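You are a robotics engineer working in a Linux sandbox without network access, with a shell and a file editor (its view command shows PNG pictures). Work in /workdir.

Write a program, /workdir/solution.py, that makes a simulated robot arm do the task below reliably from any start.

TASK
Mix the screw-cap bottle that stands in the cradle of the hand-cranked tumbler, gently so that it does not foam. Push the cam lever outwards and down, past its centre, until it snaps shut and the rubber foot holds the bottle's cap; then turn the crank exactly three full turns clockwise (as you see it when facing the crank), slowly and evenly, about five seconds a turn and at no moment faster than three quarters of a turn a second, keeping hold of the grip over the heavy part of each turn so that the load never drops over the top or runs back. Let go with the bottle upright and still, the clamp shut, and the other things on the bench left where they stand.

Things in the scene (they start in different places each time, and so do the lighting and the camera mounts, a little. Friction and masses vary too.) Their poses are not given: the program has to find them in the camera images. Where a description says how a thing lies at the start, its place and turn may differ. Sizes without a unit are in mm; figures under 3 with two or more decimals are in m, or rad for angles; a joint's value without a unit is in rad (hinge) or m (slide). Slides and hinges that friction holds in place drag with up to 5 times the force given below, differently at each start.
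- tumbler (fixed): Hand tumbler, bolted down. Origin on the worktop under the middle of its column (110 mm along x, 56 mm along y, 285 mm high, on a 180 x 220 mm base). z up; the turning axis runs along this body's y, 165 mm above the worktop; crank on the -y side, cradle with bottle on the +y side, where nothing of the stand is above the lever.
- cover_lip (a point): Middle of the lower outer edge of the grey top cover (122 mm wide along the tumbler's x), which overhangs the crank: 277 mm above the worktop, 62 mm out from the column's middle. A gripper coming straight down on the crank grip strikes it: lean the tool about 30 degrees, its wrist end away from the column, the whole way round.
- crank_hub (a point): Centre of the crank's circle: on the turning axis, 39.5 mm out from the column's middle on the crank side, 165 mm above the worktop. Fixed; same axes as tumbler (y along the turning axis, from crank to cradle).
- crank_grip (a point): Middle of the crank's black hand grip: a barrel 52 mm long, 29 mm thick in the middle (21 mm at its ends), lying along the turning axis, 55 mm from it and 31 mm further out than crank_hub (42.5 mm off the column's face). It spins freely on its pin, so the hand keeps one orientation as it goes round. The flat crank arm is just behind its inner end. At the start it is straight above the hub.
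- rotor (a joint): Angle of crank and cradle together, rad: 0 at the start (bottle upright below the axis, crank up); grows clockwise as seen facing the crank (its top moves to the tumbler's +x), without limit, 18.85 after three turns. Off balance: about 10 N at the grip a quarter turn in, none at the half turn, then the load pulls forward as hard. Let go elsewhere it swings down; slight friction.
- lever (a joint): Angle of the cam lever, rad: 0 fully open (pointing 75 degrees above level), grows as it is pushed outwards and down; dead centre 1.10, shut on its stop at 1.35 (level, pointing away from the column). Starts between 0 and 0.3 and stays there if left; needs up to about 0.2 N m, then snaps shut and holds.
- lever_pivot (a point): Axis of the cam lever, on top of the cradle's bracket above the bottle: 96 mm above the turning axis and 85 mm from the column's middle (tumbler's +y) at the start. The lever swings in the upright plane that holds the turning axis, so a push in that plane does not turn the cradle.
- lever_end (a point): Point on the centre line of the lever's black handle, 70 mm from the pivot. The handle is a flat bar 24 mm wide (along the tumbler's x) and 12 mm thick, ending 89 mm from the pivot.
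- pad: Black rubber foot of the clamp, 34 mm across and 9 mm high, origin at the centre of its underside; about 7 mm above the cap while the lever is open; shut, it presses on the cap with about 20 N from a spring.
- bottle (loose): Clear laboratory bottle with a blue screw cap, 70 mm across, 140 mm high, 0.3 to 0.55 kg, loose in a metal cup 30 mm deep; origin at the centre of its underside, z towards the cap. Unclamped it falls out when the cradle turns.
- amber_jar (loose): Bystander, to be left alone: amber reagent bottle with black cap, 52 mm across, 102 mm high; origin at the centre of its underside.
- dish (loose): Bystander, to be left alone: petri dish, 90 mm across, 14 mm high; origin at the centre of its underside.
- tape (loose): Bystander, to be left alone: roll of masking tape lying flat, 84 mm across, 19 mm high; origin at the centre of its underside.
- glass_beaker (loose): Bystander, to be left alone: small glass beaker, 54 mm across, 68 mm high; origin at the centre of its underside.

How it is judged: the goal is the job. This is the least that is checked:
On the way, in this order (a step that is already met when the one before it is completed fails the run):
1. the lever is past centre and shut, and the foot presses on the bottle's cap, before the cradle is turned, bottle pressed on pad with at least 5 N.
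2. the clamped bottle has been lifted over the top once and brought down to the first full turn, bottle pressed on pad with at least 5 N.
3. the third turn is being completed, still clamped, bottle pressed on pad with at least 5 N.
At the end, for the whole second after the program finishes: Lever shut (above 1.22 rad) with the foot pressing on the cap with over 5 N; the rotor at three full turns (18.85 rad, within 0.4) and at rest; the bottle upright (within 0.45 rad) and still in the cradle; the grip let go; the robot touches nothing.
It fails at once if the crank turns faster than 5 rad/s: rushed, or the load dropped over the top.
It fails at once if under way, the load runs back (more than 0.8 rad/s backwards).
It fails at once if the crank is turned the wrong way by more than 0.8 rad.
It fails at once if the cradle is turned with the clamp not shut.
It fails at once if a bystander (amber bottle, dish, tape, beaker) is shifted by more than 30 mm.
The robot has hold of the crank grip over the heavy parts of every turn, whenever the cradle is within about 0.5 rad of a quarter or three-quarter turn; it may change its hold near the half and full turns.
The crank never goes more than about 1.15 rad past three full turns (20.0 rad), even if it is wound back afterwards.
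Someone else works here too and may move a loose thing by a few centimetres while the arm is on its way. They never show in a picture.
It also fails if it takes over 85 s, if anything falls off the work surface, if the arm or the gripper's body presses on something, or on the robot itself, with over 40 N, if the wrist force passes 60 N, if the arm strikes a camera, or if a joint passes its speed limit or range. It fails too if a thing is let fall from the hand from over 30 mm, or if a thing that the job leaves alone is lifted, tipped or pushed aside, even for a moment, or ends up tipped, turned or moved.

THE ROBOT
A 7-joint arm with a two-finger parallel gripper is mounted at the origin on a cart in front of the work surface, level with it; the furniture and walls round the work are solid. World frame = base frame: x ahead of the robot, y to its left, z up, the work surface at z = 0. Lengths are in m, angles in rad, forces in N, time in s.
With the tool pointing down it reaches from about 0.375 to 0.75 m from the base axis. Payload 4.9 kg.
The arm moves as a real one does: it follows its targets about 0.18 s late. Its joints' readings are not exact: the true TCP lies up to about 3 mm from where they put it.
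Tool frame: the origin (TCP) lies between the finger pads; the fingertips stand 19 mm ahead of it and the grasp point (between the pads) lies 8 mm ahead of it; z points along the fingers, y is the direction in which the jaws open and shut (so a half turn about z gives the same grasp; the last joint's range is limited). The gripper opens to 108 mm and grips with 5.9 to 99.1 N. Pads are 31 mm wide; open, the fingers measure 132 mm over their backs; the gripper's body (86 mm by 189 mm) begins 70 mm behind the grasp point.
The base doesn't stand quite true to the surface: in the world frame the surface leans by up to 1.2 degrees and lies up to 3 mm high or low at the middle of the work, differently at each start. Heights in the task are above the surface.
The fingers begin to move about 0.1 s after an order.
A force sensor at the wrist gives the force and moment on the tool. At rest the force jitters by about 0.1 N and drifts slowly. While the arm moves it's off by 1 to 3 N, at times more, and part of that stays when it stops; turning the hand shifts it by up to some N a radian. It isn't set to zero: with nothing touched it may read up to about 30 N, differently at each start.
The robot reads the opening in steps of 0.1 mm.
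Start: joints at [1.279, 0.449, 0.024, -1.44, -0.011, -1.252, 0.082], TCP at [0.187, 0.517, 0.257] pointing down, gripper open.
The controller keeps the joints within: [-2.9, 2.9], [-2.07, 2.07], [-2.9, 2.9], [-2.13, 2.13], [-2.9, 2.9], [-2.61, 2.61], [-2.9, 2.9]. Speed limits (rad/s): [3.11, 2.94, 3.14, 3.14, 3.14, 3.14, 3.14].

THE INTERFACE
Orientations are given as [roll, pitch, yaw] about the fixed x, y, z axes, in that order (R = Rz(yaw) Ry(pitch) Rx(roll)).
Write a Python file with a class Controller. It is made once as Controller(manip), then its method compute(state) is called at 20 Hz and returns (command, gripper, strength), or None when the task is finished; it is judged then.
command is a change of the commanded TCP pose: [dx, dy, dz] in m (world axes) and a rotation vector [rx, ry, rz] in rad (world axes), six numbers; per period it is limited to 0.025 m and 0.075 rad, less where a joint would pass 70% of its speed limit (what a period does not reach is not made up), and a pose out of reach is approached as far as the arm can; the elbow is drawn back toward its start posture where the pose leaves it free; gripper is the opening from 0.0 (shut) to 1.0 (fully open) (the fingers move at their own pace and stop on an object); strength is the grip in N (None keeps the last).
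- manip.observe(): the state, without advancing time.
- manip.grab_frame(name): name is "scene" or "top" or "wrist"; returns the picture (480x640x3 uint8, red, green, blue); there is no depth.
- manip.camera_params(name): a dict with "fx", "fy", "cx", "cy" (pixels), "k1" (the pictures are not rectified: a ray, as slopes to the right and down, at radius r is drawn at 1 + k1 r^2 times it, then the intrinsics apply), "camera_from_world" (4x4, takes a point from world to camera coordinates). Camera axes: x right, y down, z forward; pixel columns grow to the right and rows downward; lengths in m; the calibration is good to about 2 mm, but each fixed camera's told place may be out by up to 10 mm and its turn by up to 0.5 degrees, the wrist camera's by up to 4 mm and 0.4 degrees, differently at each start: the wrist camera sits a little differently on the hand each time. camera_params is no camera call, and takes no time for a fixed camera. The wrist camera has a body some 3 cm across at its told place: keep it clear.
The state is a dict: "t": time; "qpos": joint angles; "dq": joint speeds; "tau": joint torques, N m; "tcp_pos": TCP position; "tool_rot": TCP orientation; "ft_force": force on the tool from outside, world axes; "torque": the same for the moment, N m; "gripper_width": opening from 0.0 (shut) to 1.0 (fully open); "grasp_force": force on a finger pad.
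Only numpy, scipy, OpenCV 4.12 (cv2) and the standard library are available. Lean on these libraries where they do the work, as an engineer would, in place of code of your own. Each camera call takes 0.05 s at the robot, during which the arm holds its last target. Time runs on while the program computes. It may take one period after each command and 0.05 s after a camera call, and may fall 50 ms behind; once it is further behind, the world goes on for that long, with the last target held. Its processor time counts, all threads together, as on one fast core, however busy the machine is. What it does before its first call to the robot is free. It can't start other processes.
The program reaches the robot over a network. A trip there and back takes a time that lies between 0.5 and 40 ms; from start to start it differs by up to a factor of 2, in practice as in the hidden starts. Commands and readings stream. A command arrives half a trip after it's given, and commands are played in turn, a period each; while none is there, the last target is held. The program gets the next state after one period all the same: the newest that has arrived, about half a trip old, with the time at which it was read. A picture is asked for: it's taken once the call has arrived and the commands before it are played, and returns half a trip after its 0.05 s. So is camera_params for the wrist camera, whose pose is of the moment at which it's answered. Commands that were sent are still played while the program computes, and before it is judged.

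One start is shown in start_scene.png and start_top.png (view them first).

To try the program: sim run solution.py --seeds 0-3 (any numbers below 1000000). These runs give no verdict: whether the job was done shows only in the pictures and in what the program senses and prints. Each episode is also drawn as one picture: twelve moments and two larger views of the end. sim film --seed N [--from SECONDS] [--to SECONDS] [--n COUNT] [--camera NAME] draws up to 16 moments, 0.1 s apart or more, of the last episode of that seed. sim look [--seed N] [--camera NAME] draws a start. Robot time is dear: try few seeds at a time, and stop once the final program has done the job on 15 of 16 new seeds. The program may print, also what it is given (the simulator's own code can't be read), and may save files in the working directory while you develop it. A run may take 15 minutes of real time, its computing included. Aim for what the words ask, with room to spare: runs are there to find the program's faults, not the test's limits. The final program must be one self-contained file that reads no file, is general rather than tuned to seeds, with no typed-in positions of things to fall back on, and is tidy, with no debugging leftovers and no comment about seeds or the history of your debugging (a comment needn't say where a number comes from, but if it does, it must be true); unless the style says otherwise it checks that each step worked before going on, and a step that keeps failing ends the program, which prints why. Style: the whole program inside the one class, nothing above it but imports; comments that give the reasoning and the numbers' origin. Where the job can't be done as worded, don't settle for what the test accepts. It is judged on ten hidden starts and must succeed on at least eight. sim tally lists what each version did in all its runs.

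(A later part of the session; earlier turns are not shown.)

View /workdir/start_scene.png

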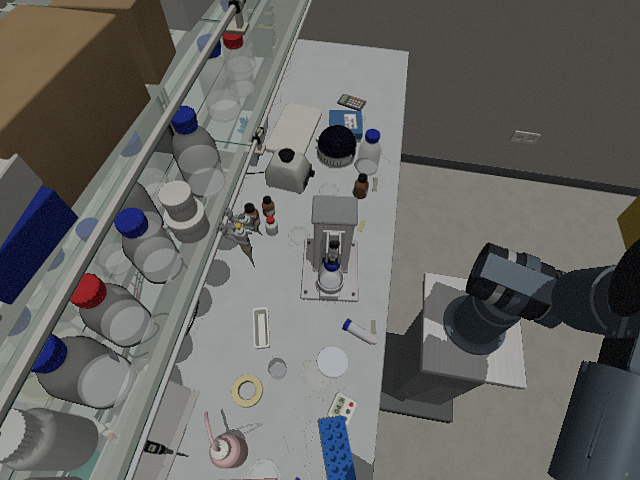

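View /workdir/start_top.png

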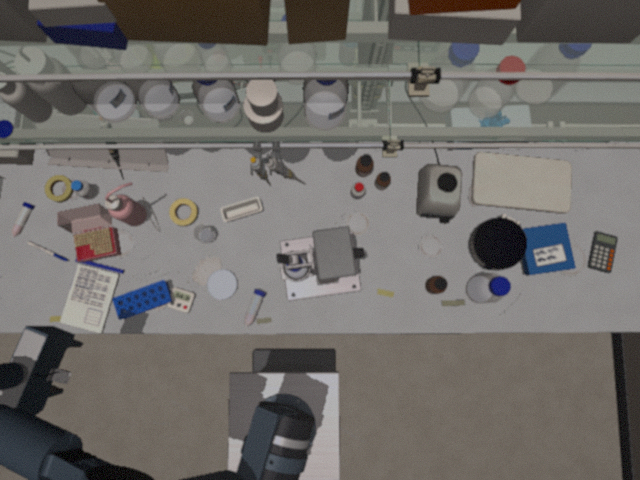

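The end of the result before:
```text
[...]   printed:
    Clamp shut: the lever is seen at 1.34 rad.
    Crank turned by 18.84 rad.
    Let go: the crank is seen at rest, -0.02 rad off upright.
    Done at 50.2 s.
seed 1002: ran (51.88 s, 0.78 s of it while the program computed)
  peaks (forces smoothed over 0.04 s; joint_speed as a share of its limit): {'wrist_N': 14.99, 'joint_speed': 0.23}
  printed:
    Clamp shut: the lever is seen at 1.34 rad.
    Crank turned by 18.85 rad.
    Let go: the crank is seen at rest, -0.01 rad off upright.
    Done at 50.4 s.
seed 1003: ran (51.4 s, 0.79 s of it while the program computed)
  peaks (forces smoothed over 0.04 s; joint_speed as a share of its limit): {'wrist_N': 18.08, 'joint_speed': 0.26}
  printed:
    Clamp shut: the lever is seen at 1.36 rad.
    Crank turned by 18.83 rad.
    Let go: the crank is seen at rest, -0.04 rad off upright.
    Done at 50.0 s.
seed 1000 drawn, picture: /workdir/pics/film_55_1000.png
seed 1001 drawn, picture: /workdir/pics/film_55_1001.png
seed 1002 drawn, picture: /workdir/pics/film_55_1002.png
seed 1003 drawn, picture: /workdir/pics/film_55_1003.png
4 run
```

```bash
cd /workdir; md5sum solution.py; sim run solution.py --seeds 1004-1009 | grep -v drawn;  sim run solution.py --seeds 1010-1015 | grep -v drawn; ls pics | grep _10[01][0-9]
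```

```text
622c526541b286c85de925bdc4abbac1  solution.py
seed 1004: ran (52.57 s, 0.81 s of it while the program computed)
  peaks (forces smoothed over 0.04 s; joint_speed as a share of its limit): {'wrist_N': 16.42, 'joint_speed': 0.3}
  printed:
    Clamp shut: the lever is seen at 1.36 rad.
    Crank turned by 18.84 rad.
    Let go: the crank is seen at rest, -0.02 rad off upright.
    Done at 51.1 s.
seed 1005: ran (52.75 s, 0.84 s of it while the program computed)
  peaks (forces smoothed over 0.04 s; joint_speed as a share of its limit): {'wrist_N': 14.87, 'joint_speed': 0.34}
  printed:
    Clamp shut: the lever is seen at 1.34 rad.
    Crank turned by 18.85 rad.
    Let go: the crank is seen at rest, -0.01 rad off upright.
    Done at 51.3 s.
seed 1006: ran (51.51 s, 0.79 s of it while the program computed)
  peaks (forces smoothed over 0.04 s; joint_speed as a share of its limit): {'wrist_N': 16.07, 'joint_speed': 0.29}
  printed:
    Clamp shut: the lever is seen at 1.34 rad.
    Crank turned by 18.84 rad.
    Let go: the crank is seen at rest, -0.01 rad off upright.
    Done at 50.1 s.
seed 1007: ran (51.29 s, 0.75 s of it while the program computed)
  peaks (forces smoothed over 0.04 s; joint_speed as a share of its limit): {'wrist_N': 12.72, 'joint_speed': 0.23}
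  printed:
    Clamp shut: the lever is seen at 1.36 rad.
    Crank turned by 18.84 rad.
    Let go: the crank is seen at rest, +0.00 rad off upright.
    Done at 49.9 s.
seed 1008: ran (51.43 s, 0.72 s of it while the program computed)
  peaks (forces smoothed over 0.04 s; joint_speed as a share of its limit): {'wrist_N': 16.44, 'joint_speed': 0.26}
  printed:
    Clamp shut: the lever is seen at 1.36 rad.
    Crank turned by 18.84 rad.
    Let go: the crank is seen at rest, -0.01 rad off upright.
    Done at 50.0 s.
seed 1009: ran (51.25 s, 0.76 s of it while the program computed)
  peaks (forces smoothed over 0.04 s; joint_speed as a share of its limit): {'wrist_N': 14.63, 'joint_speed': 0.23}
  printed:
    Clamp shut: the lever is seen at 1.34 rad.
    Crank turned by 18.84 rad.
    Let go: the crank is seen at rest, -0.02 rad off upright.
    Done at 49.8 s.
6 run
seed 1010: ran (50.58 s, 0.82 s of it while the program computed)
  peaks (forces smoothed over 0.04 s; joint_speed as a share of its limit): {'wrist_N': 15.99, 'joint_speed': 0.23}
  printed:
    Clamp shut: the lever is seen at 1.36 rad.
    Crank turned by 18.84 rad.
    Let go: the crank is seen at rest, -0.01 rad off upright.
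    Done at 49.2 s.
seed 1011: ran (50.69 s, 0.74 s of it while the program computed)
  peaks (forces smoothed over 0.04 s; joint_speed as a share of its limit): {'wrist_N': 14.05, 'joint_speed': 0.2}
  printed:
    Clamp shut: the lever is seen at 1.34 rad.
    Crank turned by 18.85 rad.
    Let go: the crank is seen at rest, -0.01 rad off upright.
    Done at 49.3 s.
seed 1012: ran (50.88 s, 0.78 s of it while the program computed)
  peaks (forces smoothed over 0.04 s; joint_speed as a share of its limit): {'wrist_N': 17.39, 'joint_speed': 0.3}
  printed:
    Clamp shut: the lever is seen at 1.36 rad.
    Crank turned by 18.84 rad.
    Let go: the crank is seen at rest, -0.01 rad off upright.
    Done at 49.5 s.
seed 1013: ran (53.03 s, 0.8 s of it while the program computed)
  peaks (forces smoothed over 0.04 s; joint_speed as a share of its limit): {'wrist_N': 15.5, 'joint_speed': 0.3}
  printed:
    Clamp shut: the lever is seen at 1.34 rad.
    Crank turned by 18.85 rad.
    Let go: the crank is seen at rest, -0.02 rad off upright.
    Done at 51.6 s.
seed 1014: ran (51.98 s, 0.73 s of it while the program computed)
  peaks (forces smoothed over 0.04 s; joint_speed as a share of its limit): {'wrist_N': 14.26, 'joint_speed': 0.28}
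  printed:
    Clamp shut: the lever is seen at 1.38 rad.
    Crank turned by 18.85 rad.
    Let go: the crank is seen at rest, +0.00 rad off upright.
    Done at 50.5 s.
seed 1015: ran (51.58 s, 0.78 s of it while the program computed)
  peaks (forces smoothed over 0.04 s; joint_speed as a share of its limit): {'wrist_N': 13.37, 'joint_speed': 0.27}
  printed:
    Clamp shut: the lever is seen at 1.36 rad.
    Crank turned by 18.84 rad.
    Let go: the crank is seen at rest, +0.02 rad off upright.
    Done at 50.1 s.
6 run
film_55_1000.png
film_55_1001.png
film_55_1002.png
film_55_1003.png
film_61_1004.png
film_61_1005.png
film_61_1006.png
film_61_1007.png
film_61_1008.png
film_61_1009.png
film_67_1010.png
film_67_1011.png
film_67_1012.png
film_67_1013.png
film_67_1014.png
film_67_1015.png
```

```bash
cd /workdir; python3 -c "
import cv2,glob,numpy as np
F=sorted(glob.glob('pics/film_*_10[01][0-9].png'),key=lambda p:p[-8:]);T=[];U=[]
for p in F:
    im=cv2.imread(p);T.append(cv2.resize(im[810:1010,720:1080],None,fx=1.35,fy=1.35,interpolation=cv2.INTER_CUBIC))
    U.append(cv2.resize(np.hstack([im[55:205,95:195],im[505:655,995:1095]]),None,fx=2.4,fy=2.4,interpolation=cv2.INTER_CUBIC))
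g=lambda T:np.vstack([np.hstack(T[i:i+4]) for i in range(0,16,4)])
cv2.imwrite('a.png',g(T));cv2.imwrite('b.png',g(U))"; sim tally | tail -30; sed -n '1,150p;/# ---- The steps/,$p' solution.py
```

View /workdir/a.png

View /workdir/b.png

```text
version 1, probe.py: 1 runs, on seeds 0; peak wrist force 0 N, highest fall 0 mm, largest shift of a thing to be left alone 0 mm
version 2, probe.py: 2 runs, on seeds 0,7; peak wrist force 1 N, highest fall 0 mm, largest shift of a thing to be left alone 0 mm
version 3, probe2.py: 32 runs, on seeds 0-19,204,214,233,242-243,249,276,278,284,290,299,305; peak wrist force 0 N, highest fall 0 mm, largest shift of a thing to be left alone 0 mm
version 4, dev.py: 1 runs, on seeds 0; peak wrist force 16 N, highest fall 1 mm, largest shift of a thing to be left alone 0 mm
version 5, dev.py: 4 runs, on seeds 10,12,18-19; peak wrist force 18 N, highest fall 1 mm, largest shift of a thing to be left alone 0 mm
version 6, solution.py: 4 runs, on seeds 100-103; peak wrist force 43 N, highest fall 1 mm, largest shift of a thing to be left alone 0 mm
version 7, dev.py: 1 runs, on seeds 101; peak wrist force 43 N, highest fall 0 mm, largest shift of a thing to be left alone 0 mm
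version 8, dev.py: 4 runs, on seeds 101,214,249,284; peak wrist force 62 N, highest fall 1 mm, largest shift of a thing to be left alone 0 mm
version 9, solution.py: 1 runs, on seeds 249; peak wrist force 61 N, highest fall 0 mm, largest shift of a thing to be left alone 0 mm
version 10, solution.py as it stands: 17 runs, on seeds 249,1000-1015; peak wrist force 61 N, highest fall 1 mm, largest shift of a thing to be left alone 0 mm
import cv2
import numpy as np
from scipy.ndimage import map_coordinates
from scipy.optimize import least_squares
from scipy.spatial.transform import Rotation


class Controller:
    """Shuts the tumbler's clamp and turns its crank three times.

    The fixed cameras find the tumbler to a centimetre or two. The wrist camera then fits the
    outlines of the two parts to be touched, both black: lever handle and crank grip. The shut
    fingertips push the lever along its arc; the jaws take the grip round its circle, whose
    centre is corrected from the wrist force on the way. Where the shelves are close or the
    reach is long, the hand is rolled about the tumbler's turning axis, towards the robot.

    The steps are generators that yield one command a period. Units are m, rad, N and s, and
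    points are in the tumbler's frame unless they are called world.
    """

    class Failure(Exception):
        """A step did not work, and trying again did not help or is not safe."""

    DT = 0.05

    # From the task's description.
    HUB = np.array([0.0, -0.0705, 0.165])     # centre of the circle the grip's middle runs on
    CRANK = 0.055
    GRIP_THICKNESS = 0.029
    PIVOT = np.array([0.0, 0.085, 0.261])
    LEVER_OPEN = np.radians(75)               # above level, at lever angle 0
    LEVER_SHUT = 1.35
    TURNS, TURN_TIME = 3, 5.0
    JAWS = 0.108
    TIP_AHEAD, GRASP_AHEAD, PAD_WIDTH = 0.019, 0.008, 0.031

    # Opposite corners of cover and base, the handle's inner end, and one fingertip's thickness.
    # What the description does not give of these was measured in wrist pictures.
    COVER = np.array([[-0.061, -0.062, 0.277], [0.061, 0.030, 0.295]])
    BASE = np.array([[-0.090, -0.095, 0.0], [0.090, 0.125, 0.012]])
    HANDLE_START = 0.037
    TIP_THICKNESS = 0.009

    # The tool's orientation at lever and crank: jaws along the tumbler's x, camera underneath,
    # wrist leaning to the crank side. At this lean the gripper's body passes 13 mm from the
    # cover, and 40 mm above the tallest bystander wherever that stands, if the hand is not rolled.
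    LEAN = np.radians(32)
    WORK_TOOL = Rotation.from_euler("xyz", [np.pi, LEAN, -np.pi / 2])
    DOWN_TOOL = Rotation.from_euler("x", np.pi)
    STANDOFF = 0.06                           # from where the grip is approached along the tool
    CIRCLE = np.linspace(0, 2 * np.pi, 72, False)
    ROLLS = np.radians(np.arange(46))         # the rolls to choose from, a degree apart
    TRAVEL_HEIGHT = 0.41                      # fingertips 40 mm above the open lever
    # A view that fails, say for a smudge on the lens, is tried again from further up and aside.
    VIEW_SHIFTS = np.outer([0, 1, 2], [-0.015, 0.015, 0.025])

    # The room's fixtures that reach up to the hand's height, as world boxes measured in the fixed
    # cameras' pictures: the shelves, the pipettes hanging from their rail, and a tall bottle.
    FIXTURES = np.array([[[0.675, -2.0, 0.30], [2.0, 2.0, 2.0]],
                         [[0.635, -0.035, 0.20], [0.70, 0.06, 0.45]],
                         [[0.355, -0.61, 0.0], [0.41, -0.555, 0.18]]])
    # The gripper's body in the tool frame, taken to end just behind the camera.
    BODY = np.array([[-0.043, -0.0945, -0.175], [0.043, 0.0945, -0.062]])
    # Fitted to joint and TCP readings: the wrist's place in the tool frame and the shoulder's in
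    # the world. They are 0.825 apart when the arm is straight, and are kept short of that.
    WRIST, SHOULDER, REACH = np.array([0, 0, -0.335]), np.array([0, 0, 0.293]), 0.80
    WRIST_RADIUS = 0.085                      # takes in the forearm, which joins it off to one side

    def __init__(self, manip):
        self.manip = manip
        self.state = None
        self.opening, self.strength = 1.0, 20.0
        self.pos, self.rot = None, None       # commanded TCP pose, world
        self.origin, self.axes = None, None   # tumbler's pose, world
        self.lever = 0.15                     # its starting angle; until seen, mid-range
        self.mount = np.zeros(6)              # wrist camera's error: shift and turn, own axes
        self.views = []                       # wrist pictures that the fit rests on
        self.rolls = None                     # the hand's roll for each crank angle in CIRCLE
        self.free_force = None                # the sensor's reading just before the grasp
        self.centre, self.radius = None, self.CRANK   # the circle the hand is led on, world
        self.turned = 0.0                     # the crank's angle, from the hand's place on it
        self.steps = self.job()

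    def compute(self, state):
        self.state = state
        try:
            return next(self.steps, None)
        except self.Failure as why:
            print(f"Stopped at {state['t']:.1f} s: {why}")
            return None

    def job(self):
        self.sync()
        self.find_tumbler()
        yield from self.survey()
        yield from self.shut_clamp()
        yield from self.take_grip()
        yield from self.turn_crank()
        yield from self.let_go()
        print(f"Done at {self.state['t']:.1f} s.")

    # ---- Geometry ----

    def world(self, points):
        return self.origin + self.axes.apply(points)

    def on_lever(self, local, angle):
        """Places points given as (sideways, along the lever, above it) from the pivot."""
        return self.PIVOT + Rotation.from_euler("x", self.LEVER_OPEN - angle).apply(local)

    def on_crank(self, local, angle):
        """Places points given from the grip's middle."""
        return self.HUB + self.CRANK * np.array([np.sin(angle), 0, np.cos(angle)]) + local

    def part(self, name):
        """A part's placing function and points whose convex hull is its shape."""
        if name == "grip":
            y, a = np.meshgrid(np.linspace(-1, 1, 9), np.linspace(0, 2 * np.pi, 24, False))
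            r = 0.0145 - 0.004 * y ** 2
            return self.on_crank, np.c_[(r * np.cos(a)).ravel(), 0.026 * y.ravel(),
                                        (r * np.sin(a)).ravel()]
        # A bar with rounded edges: the hull of a small ball in each corner.
        r = 0.004
        low = np.array([-0.012, self.HANDLE_START, -0.006]) + r
        high = np.array([0.012, 0.089, 0.006]) - r
        rays = np.stack(np.meshgrid(*[[-1, -0.01, 0.01, 1]] * 3), -1).reshape(-1, 3)
        return self.on_lever, np.where(rays > 0, high, low) + r * self.unit(rays)

    def rolled(self, roll):
        """The working orientation, rolled about the turning axis: wrist towards the robot."""
        return Rotation.from_euler("y", -roll) * self.WORK_TOOL

    def roll_costs(self, point, back):
        """How bad each of ROLLS is, with the TCP aiming at a point from so far back.

        What is lacking of 20 mm to each fixture and to the end of the arm's reach counts squared.
        The roll counts a little too, as it lowers one end of the gripper's body to the bench.
        """
        body = np.stack(np.meshgrid(*np.linspace(*self.BODY, 5).T), -1).reshape(-1, 3)
        hand = np.vstack([body, self.WRIST]) - [0, 0, back]
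        radius = np.r_[np.zeros(len(body)), self.WRIST_RADIUS]
        turns = (self.axes * self.rolled(self.ROLLS)).as_matrix()
        at = self.world(point) + hand @ turns.transpose(0, 2, 1)
        gaps = [(np.maximum(low - at, at - high).max(2) - radius).min(1)
                for low, high in self.FIXTURES]
        gaps.append(self.REACH - np.linalg.norm(at[:, -1] - self.SHOULDER, axis=1))
        return (np.maximum(1 - np.array(gaps) / 0.02, 0) ** 2).sum(0) + 0.05 * self.ROLLS

    def aim(self, point, back, roll=None):
        """TCP and tool aiming at a point from so far back, with the given or the best roll."""
    # ---- The steps ----

    def look(self, point, tool, parts, reach):
        """Adds a wrist view to the fit; it is kept if over half of each outline is then found."""
        for shift in self.VIEW_SHIFTS:
            yield from self.go(point + shift, tool)
            before = self.origin, self.axes, self.lever, self.mount
            view = dict(self.picture("wrist"), parts=parts)
            self.views.append(view)
            self.fit(reach)
            if all(self.match_part(view, n, self.start_angle(n), 1)[3] > 0.5 for n in parts):
                return
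            self.views.pop()
            self.origin, self.axes, self.lever, self.mount = before
            reach += 8
        raise self.Failure(f"the wrist camera does not make out the {' and the '.join(parts)}")

    def read_angle(self, point, tool, name, angles):
        """Finds the present angle of lever or crank with the wrist camera."""
        for shift in self.VIEW_SHIFTS:
            yield from self.go(point + shift, tool)
            angle, share = self.measure(self.picture("wrist"), name, angles)
            if share > 0.5:
                return angle
        raise self.Failure(f"the {name} is not to be seen where it should be")

    def survey(self):
        """Looks at the tumbler from above and from the crank side."""
        # The hand rises on its way to a point halfway round the base, which keeps it clear of
        # the robot itself, of the things on the bench and of the shelves.
        above = np.array([-0.085, 0.0, self.TRAVEL_HEIGHT])   # camera about over the column
        goal = self.world(above)
        middle = self.unit(self.unit(self.pos[:2]) + self.unit(goal[:2])) * np.hypot(*goal[:2])
        halfway = Rotation.concatenate([self.rot, self.axes * self.DOWN_TOOL]).mean()
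        yield from self.glide(np.r_[middle, goal[2]], halfway, 0.25)
        # The hand's quarter turn after the first view tells the mount's error from the tumbler's
        # place. 30 px are some 20 mm at the lever, what the fixed cameras may be out by.
        yield from self.look(above, self.DOWN_TOOL, ["lever", "grip"], 30)
        # With the fingers high over the cover, the camera under them looks down on the grip.
        yield from self.look(*self.aim(np.array([0, 0.07, 0.22]), 0.18), ["grip"], 16)
        yield from self.look(*self.aim(self.on_lever([0, 0.066, 0.012], 0.0), 0.075), ["lever"], 12)

    def tip_point(self, angle, roll):
        """Where the middle of the shut fingertips is as they just touch the handle's upper face."""
        face = self.on_lever([0, 0, 1], angle) - self.PIVOT
        half = np.array([self.PAD_WIDTH / 2, self.TIP_THICKNESS, 0])
        above = 0.006 + half @ np.abs(self.rolled(roll).inv().apply(face))
        # Rolled, the tips touch with one finger's corner, which is brought to the handle's middle:
        # a push beside it would turn the cradle. Pushing 66 mm out keeps both edges on the handle.
        aside = self.TIP_THICKNESS * np.cos(roll) * min(roll / 0.2, 1)
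        return self.on_lever([aside, 0.066, above], angle)

    def push_lever(self, angles, roll, limit):
        """Follows the lever's arc; gives up and returns False once the force passes the limit."""
        zero = self.force()
        for angle in angles:
            if np.linalg.norm(self.force() - zero) > limit:
                return False
            point, _ = self.aim(self.tip_point(angle, roll), self.TIP_AHEAD, roll)
            yield self.command(self.world(point), self.rot)
        yield from self.wait(0.3)
        return True

    def shut_clamp(self):
        """Pushes the lever down its arc and onto its stop, then checks by eye that it is shut."""
        lever = self.lever
        costs = [self.roll_costs(self.tip_point(angle, 0.2), self.TIP_AHEAD + back)
                 for angle in np.linspace(0, self.LEVER_SHUT, 6) for back in (0, 0.04, 0.08)]
        roll = self.ROLLS[np.max(costs, 0).argmin()]   # one roll for approach, push and retreat
        for _ in range(3):
            start = lever - 0.2               # 14 mm behind the handle
            tip = self.tip_point(start, roll)
            yield from self.go(*self.aim(tip, self.TIP_AHEAD + 0.04, roll))
            yield from self.set_jaws(0.0, 0.8)
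            yield from self.go(*self.aim(tip, self.TIP_AHEAD, roll), speed=0.06)
            # The lever needs about 3 N. Dead centre is at 1.10 and the stop at 1.35; as friction
            # may hold it between the two, the fingers go on at 4 mm/s until they feel the stop.
            if (yield from self.push_lever(start + self.ease(3.5) * (1.24 - start), roll, 15)):
                yield from self.push_lever(np.arange(1.24, 1.48, 0.06 * self.DT), roll, 4)
            yield from self.glide(self.pos - self.rot.apply([0, 0, 0.05]), self.rot, 0.06)
            self.opening = 1.0
            # Seen from a slant, a lever short of its stop shows clearly out of place.
            view = self.aim(self.on_lever([0, 0.057, 0], self.LEVER_SHUT), 0.135, roll)
            lever = yield from self.read_angle(*view, "lever", np.arange(0, 1.5, 0.02))
            if lever > 1.22:
                print(f"Clamp shut: the lever is seen at {lever:.2f} rad.")
                return
        raise self.Failure(f"the lever does not shut: it stands at {lever:.2f} rad")

    def grip_point(self, angle):
        # 4 mm outwards of the grip's middle, for room from the crank arm and the cover.
        return self.on_crank([0, -0.004, 0], angle)

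    def at_grip(self, back):
        """TCP and tool orientation at the upright crank's grip, or so far back from it."""
        return self.aim(self.grip_point(0.0), self.GRASP_AHEAD + back, self.rolls[0])

    def plan_rolls(self):
        """Plans the hand's roll round the circle; the grip spins freely, so any roll will do.

        To be smooth it is a constant plus one wave a turn: the best such on a 2 degree grid.
        """
        costs = np.array([self.roll_costs(self.grip_point(a), self.GRASP_AHEAD)
                          for a in self.CIRCLE])
        # The roll at the top also has to serve for the way in and out.
        costs[0] += 10 * self.roll_costs(self.grip_point(0.0), self.GRASP_AHEAD + self.STANDOFF)
        terms = np.mgrid[-10:41:2, -10:25:2, -10:25:2].reshape(3, -1).T
        waves = np.array([np.ones_like(self.CIRCLE), np.sin(self.CIRCLE), np.cos(self.CIRCLE)])
        plans = np.clip(terms @ waves, 0, len(self.ROLLS) - 1)
        total = costs[np.arange(len(self.CIRCLE)), np.rint(plans).astype(int)].sum(1)
        self.rolls = np.radians(plans[total.argmin()])

    def holding(self):
        return abs(self.state["gripper_width"] * self.JAWS - self.GRIP_THICKNESS) < 0.005

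    def take_grip(self):
        """Crosses the cover, takes a last look, and closes the jaws on the grip."""
        self.plan_rolls()
        ready, tool = self.at_grip(self.STANDOFF)
        # Past the cover's lip before coming down; higher if a roll has lowered one open finger.
        over = np.array([ready[0], -0.095, 0.345 + 0.04 * np.sin(self.rolls[0])])
        yield from self.glide(self.world(over), self.axes * tool, 0.15)
        for _ in range(3):
            yield from self.look(ready, tool, ["grip"], 6)
            self.opening = 0.055 / self.JAWS  # 13 mm of room on each side of the grip
            yield from self.go(ready, tool)
            yield from self.go(*self.at_grip(0.0), speed=0.06)
            self.free_force = self.force()
            # Shut slowly, lest the first pad to touch knock the crank. Pad friction carries
            # the 10 N at the heavy parts; 60 N of grip do so down to a coefficient of 0.1.
            self.strength = 60.0
            yield from self.set_jaws(0.015, 1.5)
            if self.holding():
                return
            yield from self.set_jaws(self.JAWS, 2.5)
        raise self.Failure("the jaws do not get hold of the crank grip")

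    def lead_grip(self, angles, limit):
        """Leads the grip through these angles, giving way along the crank arm and the axis.

        The load acts along the circle only, so any other force means the path is off. That
        force shifts the centre, and more slowly the radius, until it is gone. Gives up and
        returns False once the force passes the limit.
        """
        up, side, axis = self.axes.apply([[0, 0, 1], [1, 0, 0], [0, 1, 0]])
        grasp = [0, 0, self.GRASP_AHEAD]
        # 0.3 mm/s for each N. Against the arm's stiffness of a few N/mm that acts in half a
        # second or so, slowly enough for the 0.18 s lag.
        give = 0.0003 * self.DT
        for angle in np.r_[angles, np.full(10, angles[-1])]:   # the arm catches up at the end
            if not self.holding():
                raise self.Failure(f"the grip slipped from the jaws at {self.turned:.1f} rad")
            arm = self.state["tcp_pos"] + self.rot.apply(grasp) - self.centre
            outward = self.unit(arm - (arm @ axis) * axis)
            self.turned = np.unwrap([self.turned, np.arctan2(outward @ side, outward @ up)])[1]
            force = self.force() - self.free_force
            if np.linalg.norm(force) > limit:
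                return False
            self.centre += give * ((force @ outward) * outward + 0.5 * (force @ axis) * axis)
            self.radius += 0.25 * give * (force @ outward)
            target = self.centre + self.radius * (np.sin(angle) * side + np.cos(angle) * up)
            roll = np.interp(angle, self.CIRCLE, self.rolls, period=2 * np.pi)
            rot = self.axes * self.rolled(roll)
            yield self.command(target - rot.apply(grasp), rot)
        return True

    def turn_crank(self):
        """Makes the three turns in one hold; if the cradle is blocked, winds it back upright."""
        self.centre = (self.pos + self.rot.apply([0, 0, self.GRASP_AHEAD])
                       - self.axes.apply([0, 0, self.CRANK]))
        # An even pace with a ramp of 0.8 s at each end; the steps add up to the turns exactly.
        step = 2 * np.pi * self.DT / self.TURN_TIME
        n, m = round(self.TURNS * self.TURN_TIME / self.DT), round(0.8 / self.DT)
        angles = np.cumsum(np.convolve(np.full(n, step), np.full(m, 1 / m)))
        if not (yield from self.lead_grip(angles, 35)):   # twice what a free turn takes
            # The command is ahead of the arm, so it is taken back at once to ease the force.
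            blocked = self.turned
            yield from self.lead_grip([blocked], np.inf)
            upright = 2 * np.pi * max(blocked // (2 * np.pi), 0)
            back = np.r_[np.arange(blocked, upright, -0.5 * self.DT), upright]   # at 0.5 rad/s
            if (yield from self.lead_grip(back, 45)):
                yield from self.let_go()
            raise self.Failure(f"something blocks the crank or the cradle at {blocked:.1f} rad")
        if abs(self.turned - angles[-1]) > 0.2:
            raise self.Failure(f"the crank ends at {self.turned:.2f} rad, not at three turns")
        print(f"Crank turned by {self.turned:.2f} rad.")

    def let_go(self):
        """Opens slowly, backs off, and checks that the crank stands upright and still."""
        clear, tool = self.at_grip(self.STANDOFF)
        yield from self.set_jaws(0.055, 1.5)
        yield from self.go(clear, tool, 0.06)
        self.opening = 1.0
        angles, readings = np.arange(-0.5, 0.5, 0.01), []
        for _ in range(6):
            readings.append((yield from self.read_angle(clear, tool, "grip", angles)))
            if len(readings) >= 3 and np.ptp(readings[-3:]) < 0.025 and abs(readings[-1]) < 0.2:
                print(f"Let go: the crank is seen at rest, {readings[-1]:+.2f} rad off upright.")
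                return
        raise self.Failure("the crank is not seen to come to rest upright")
```

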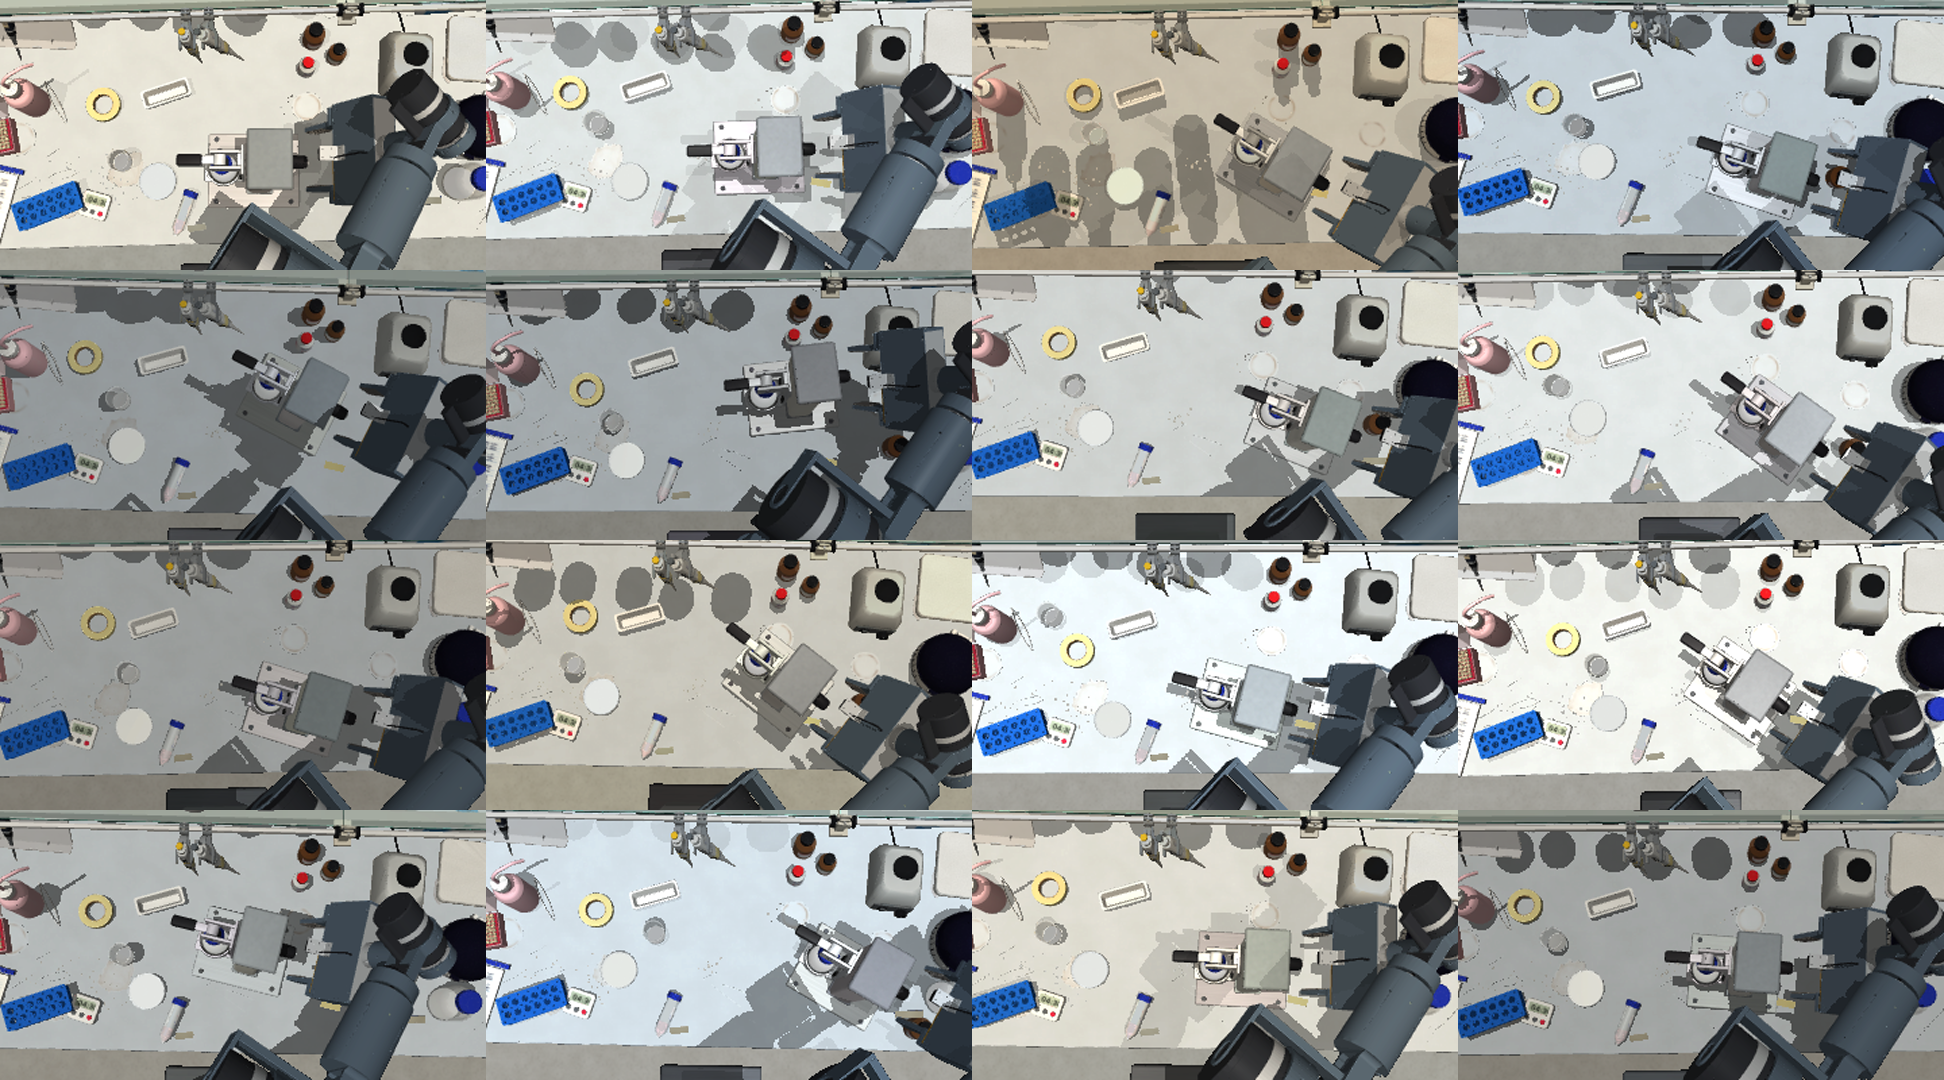

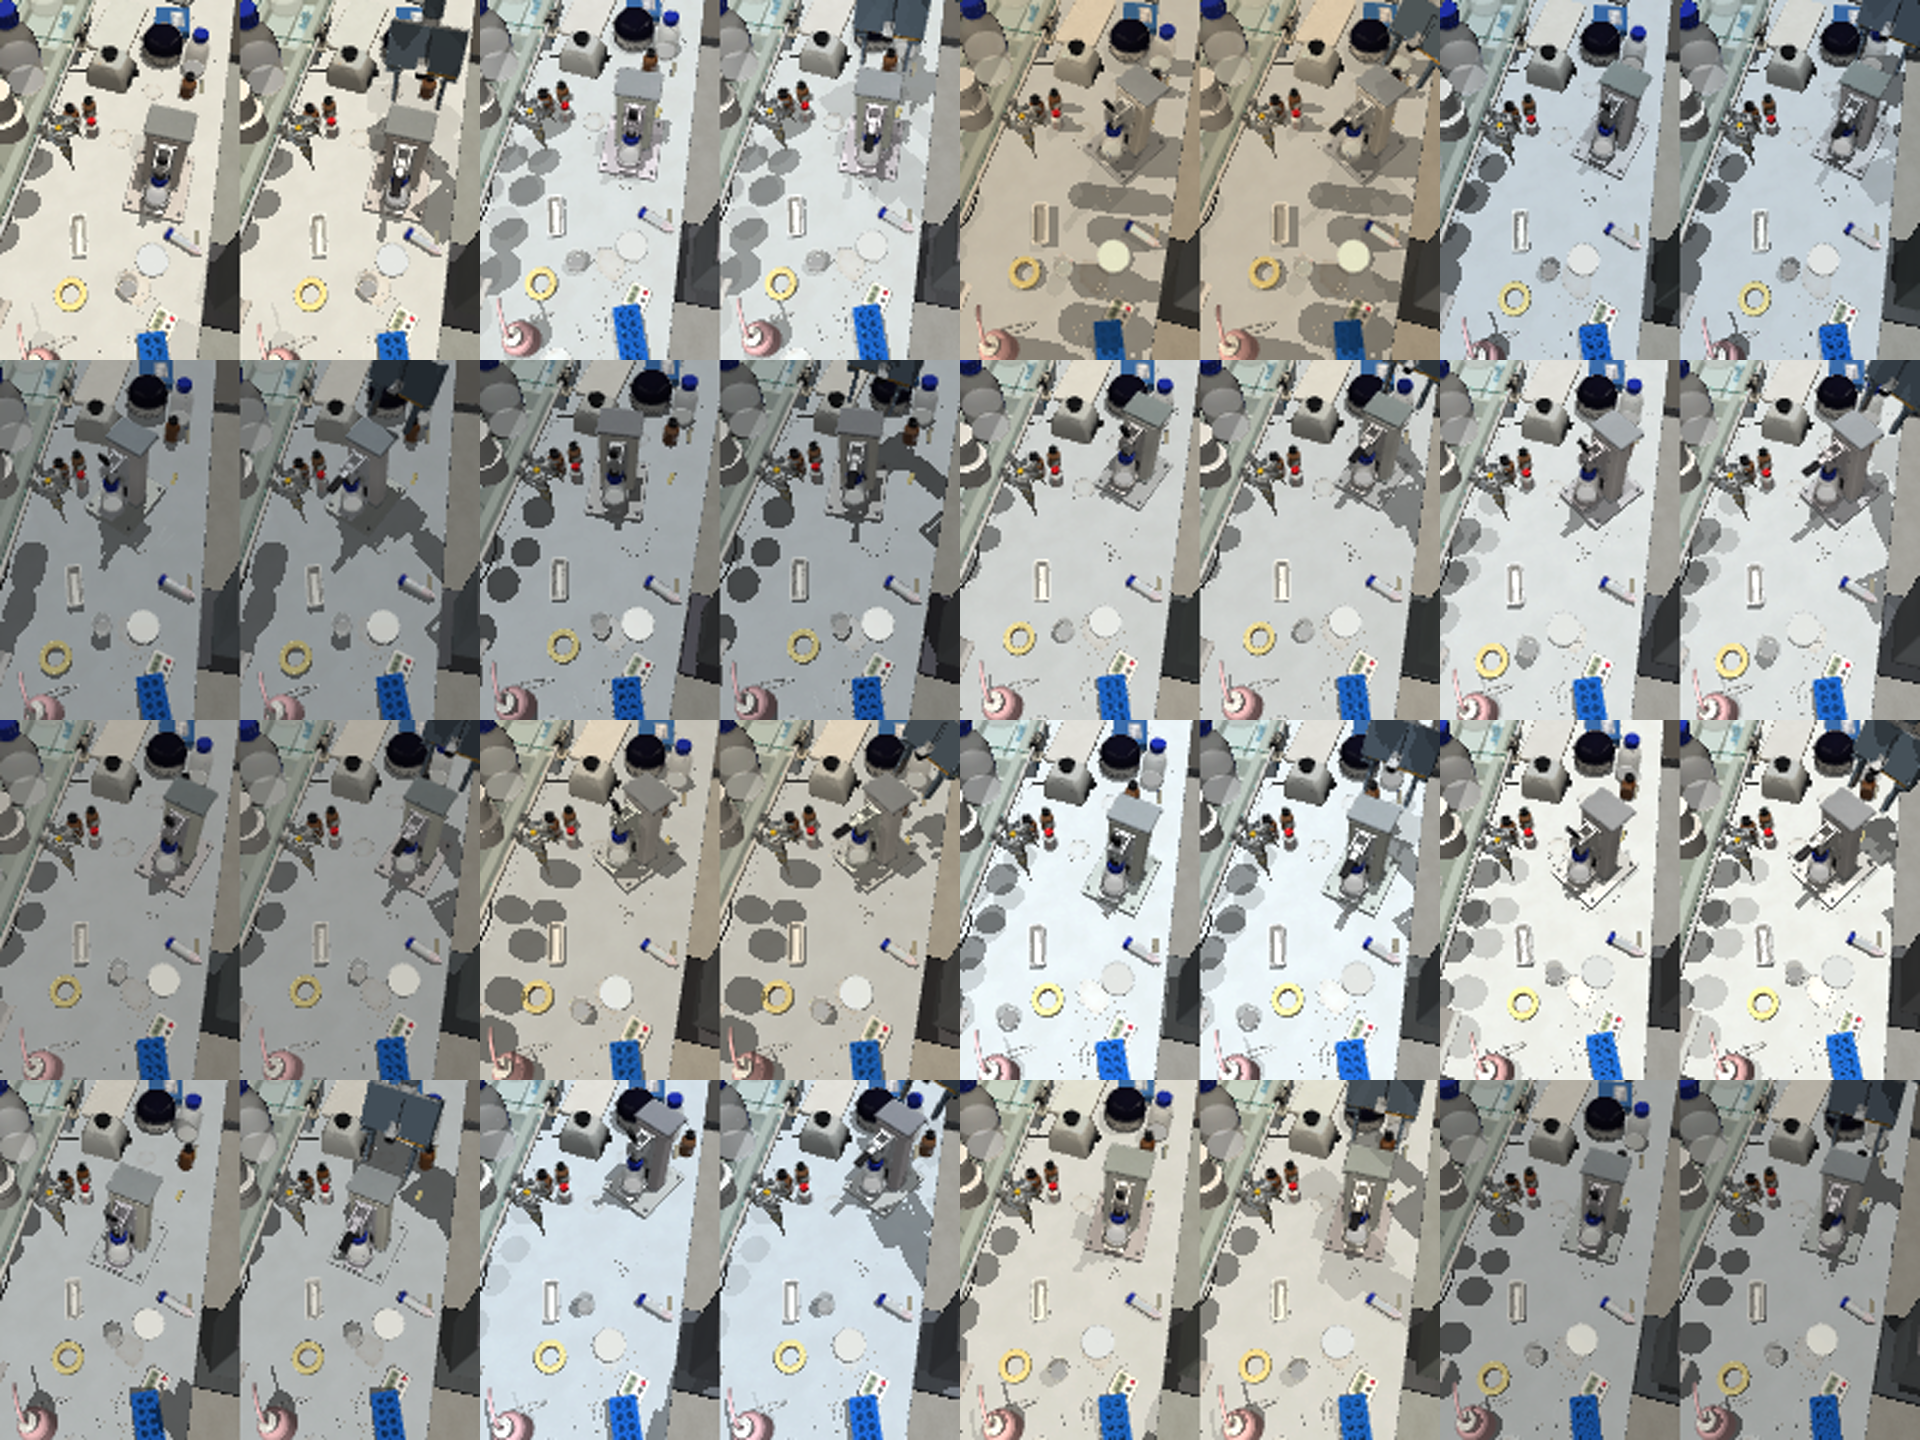

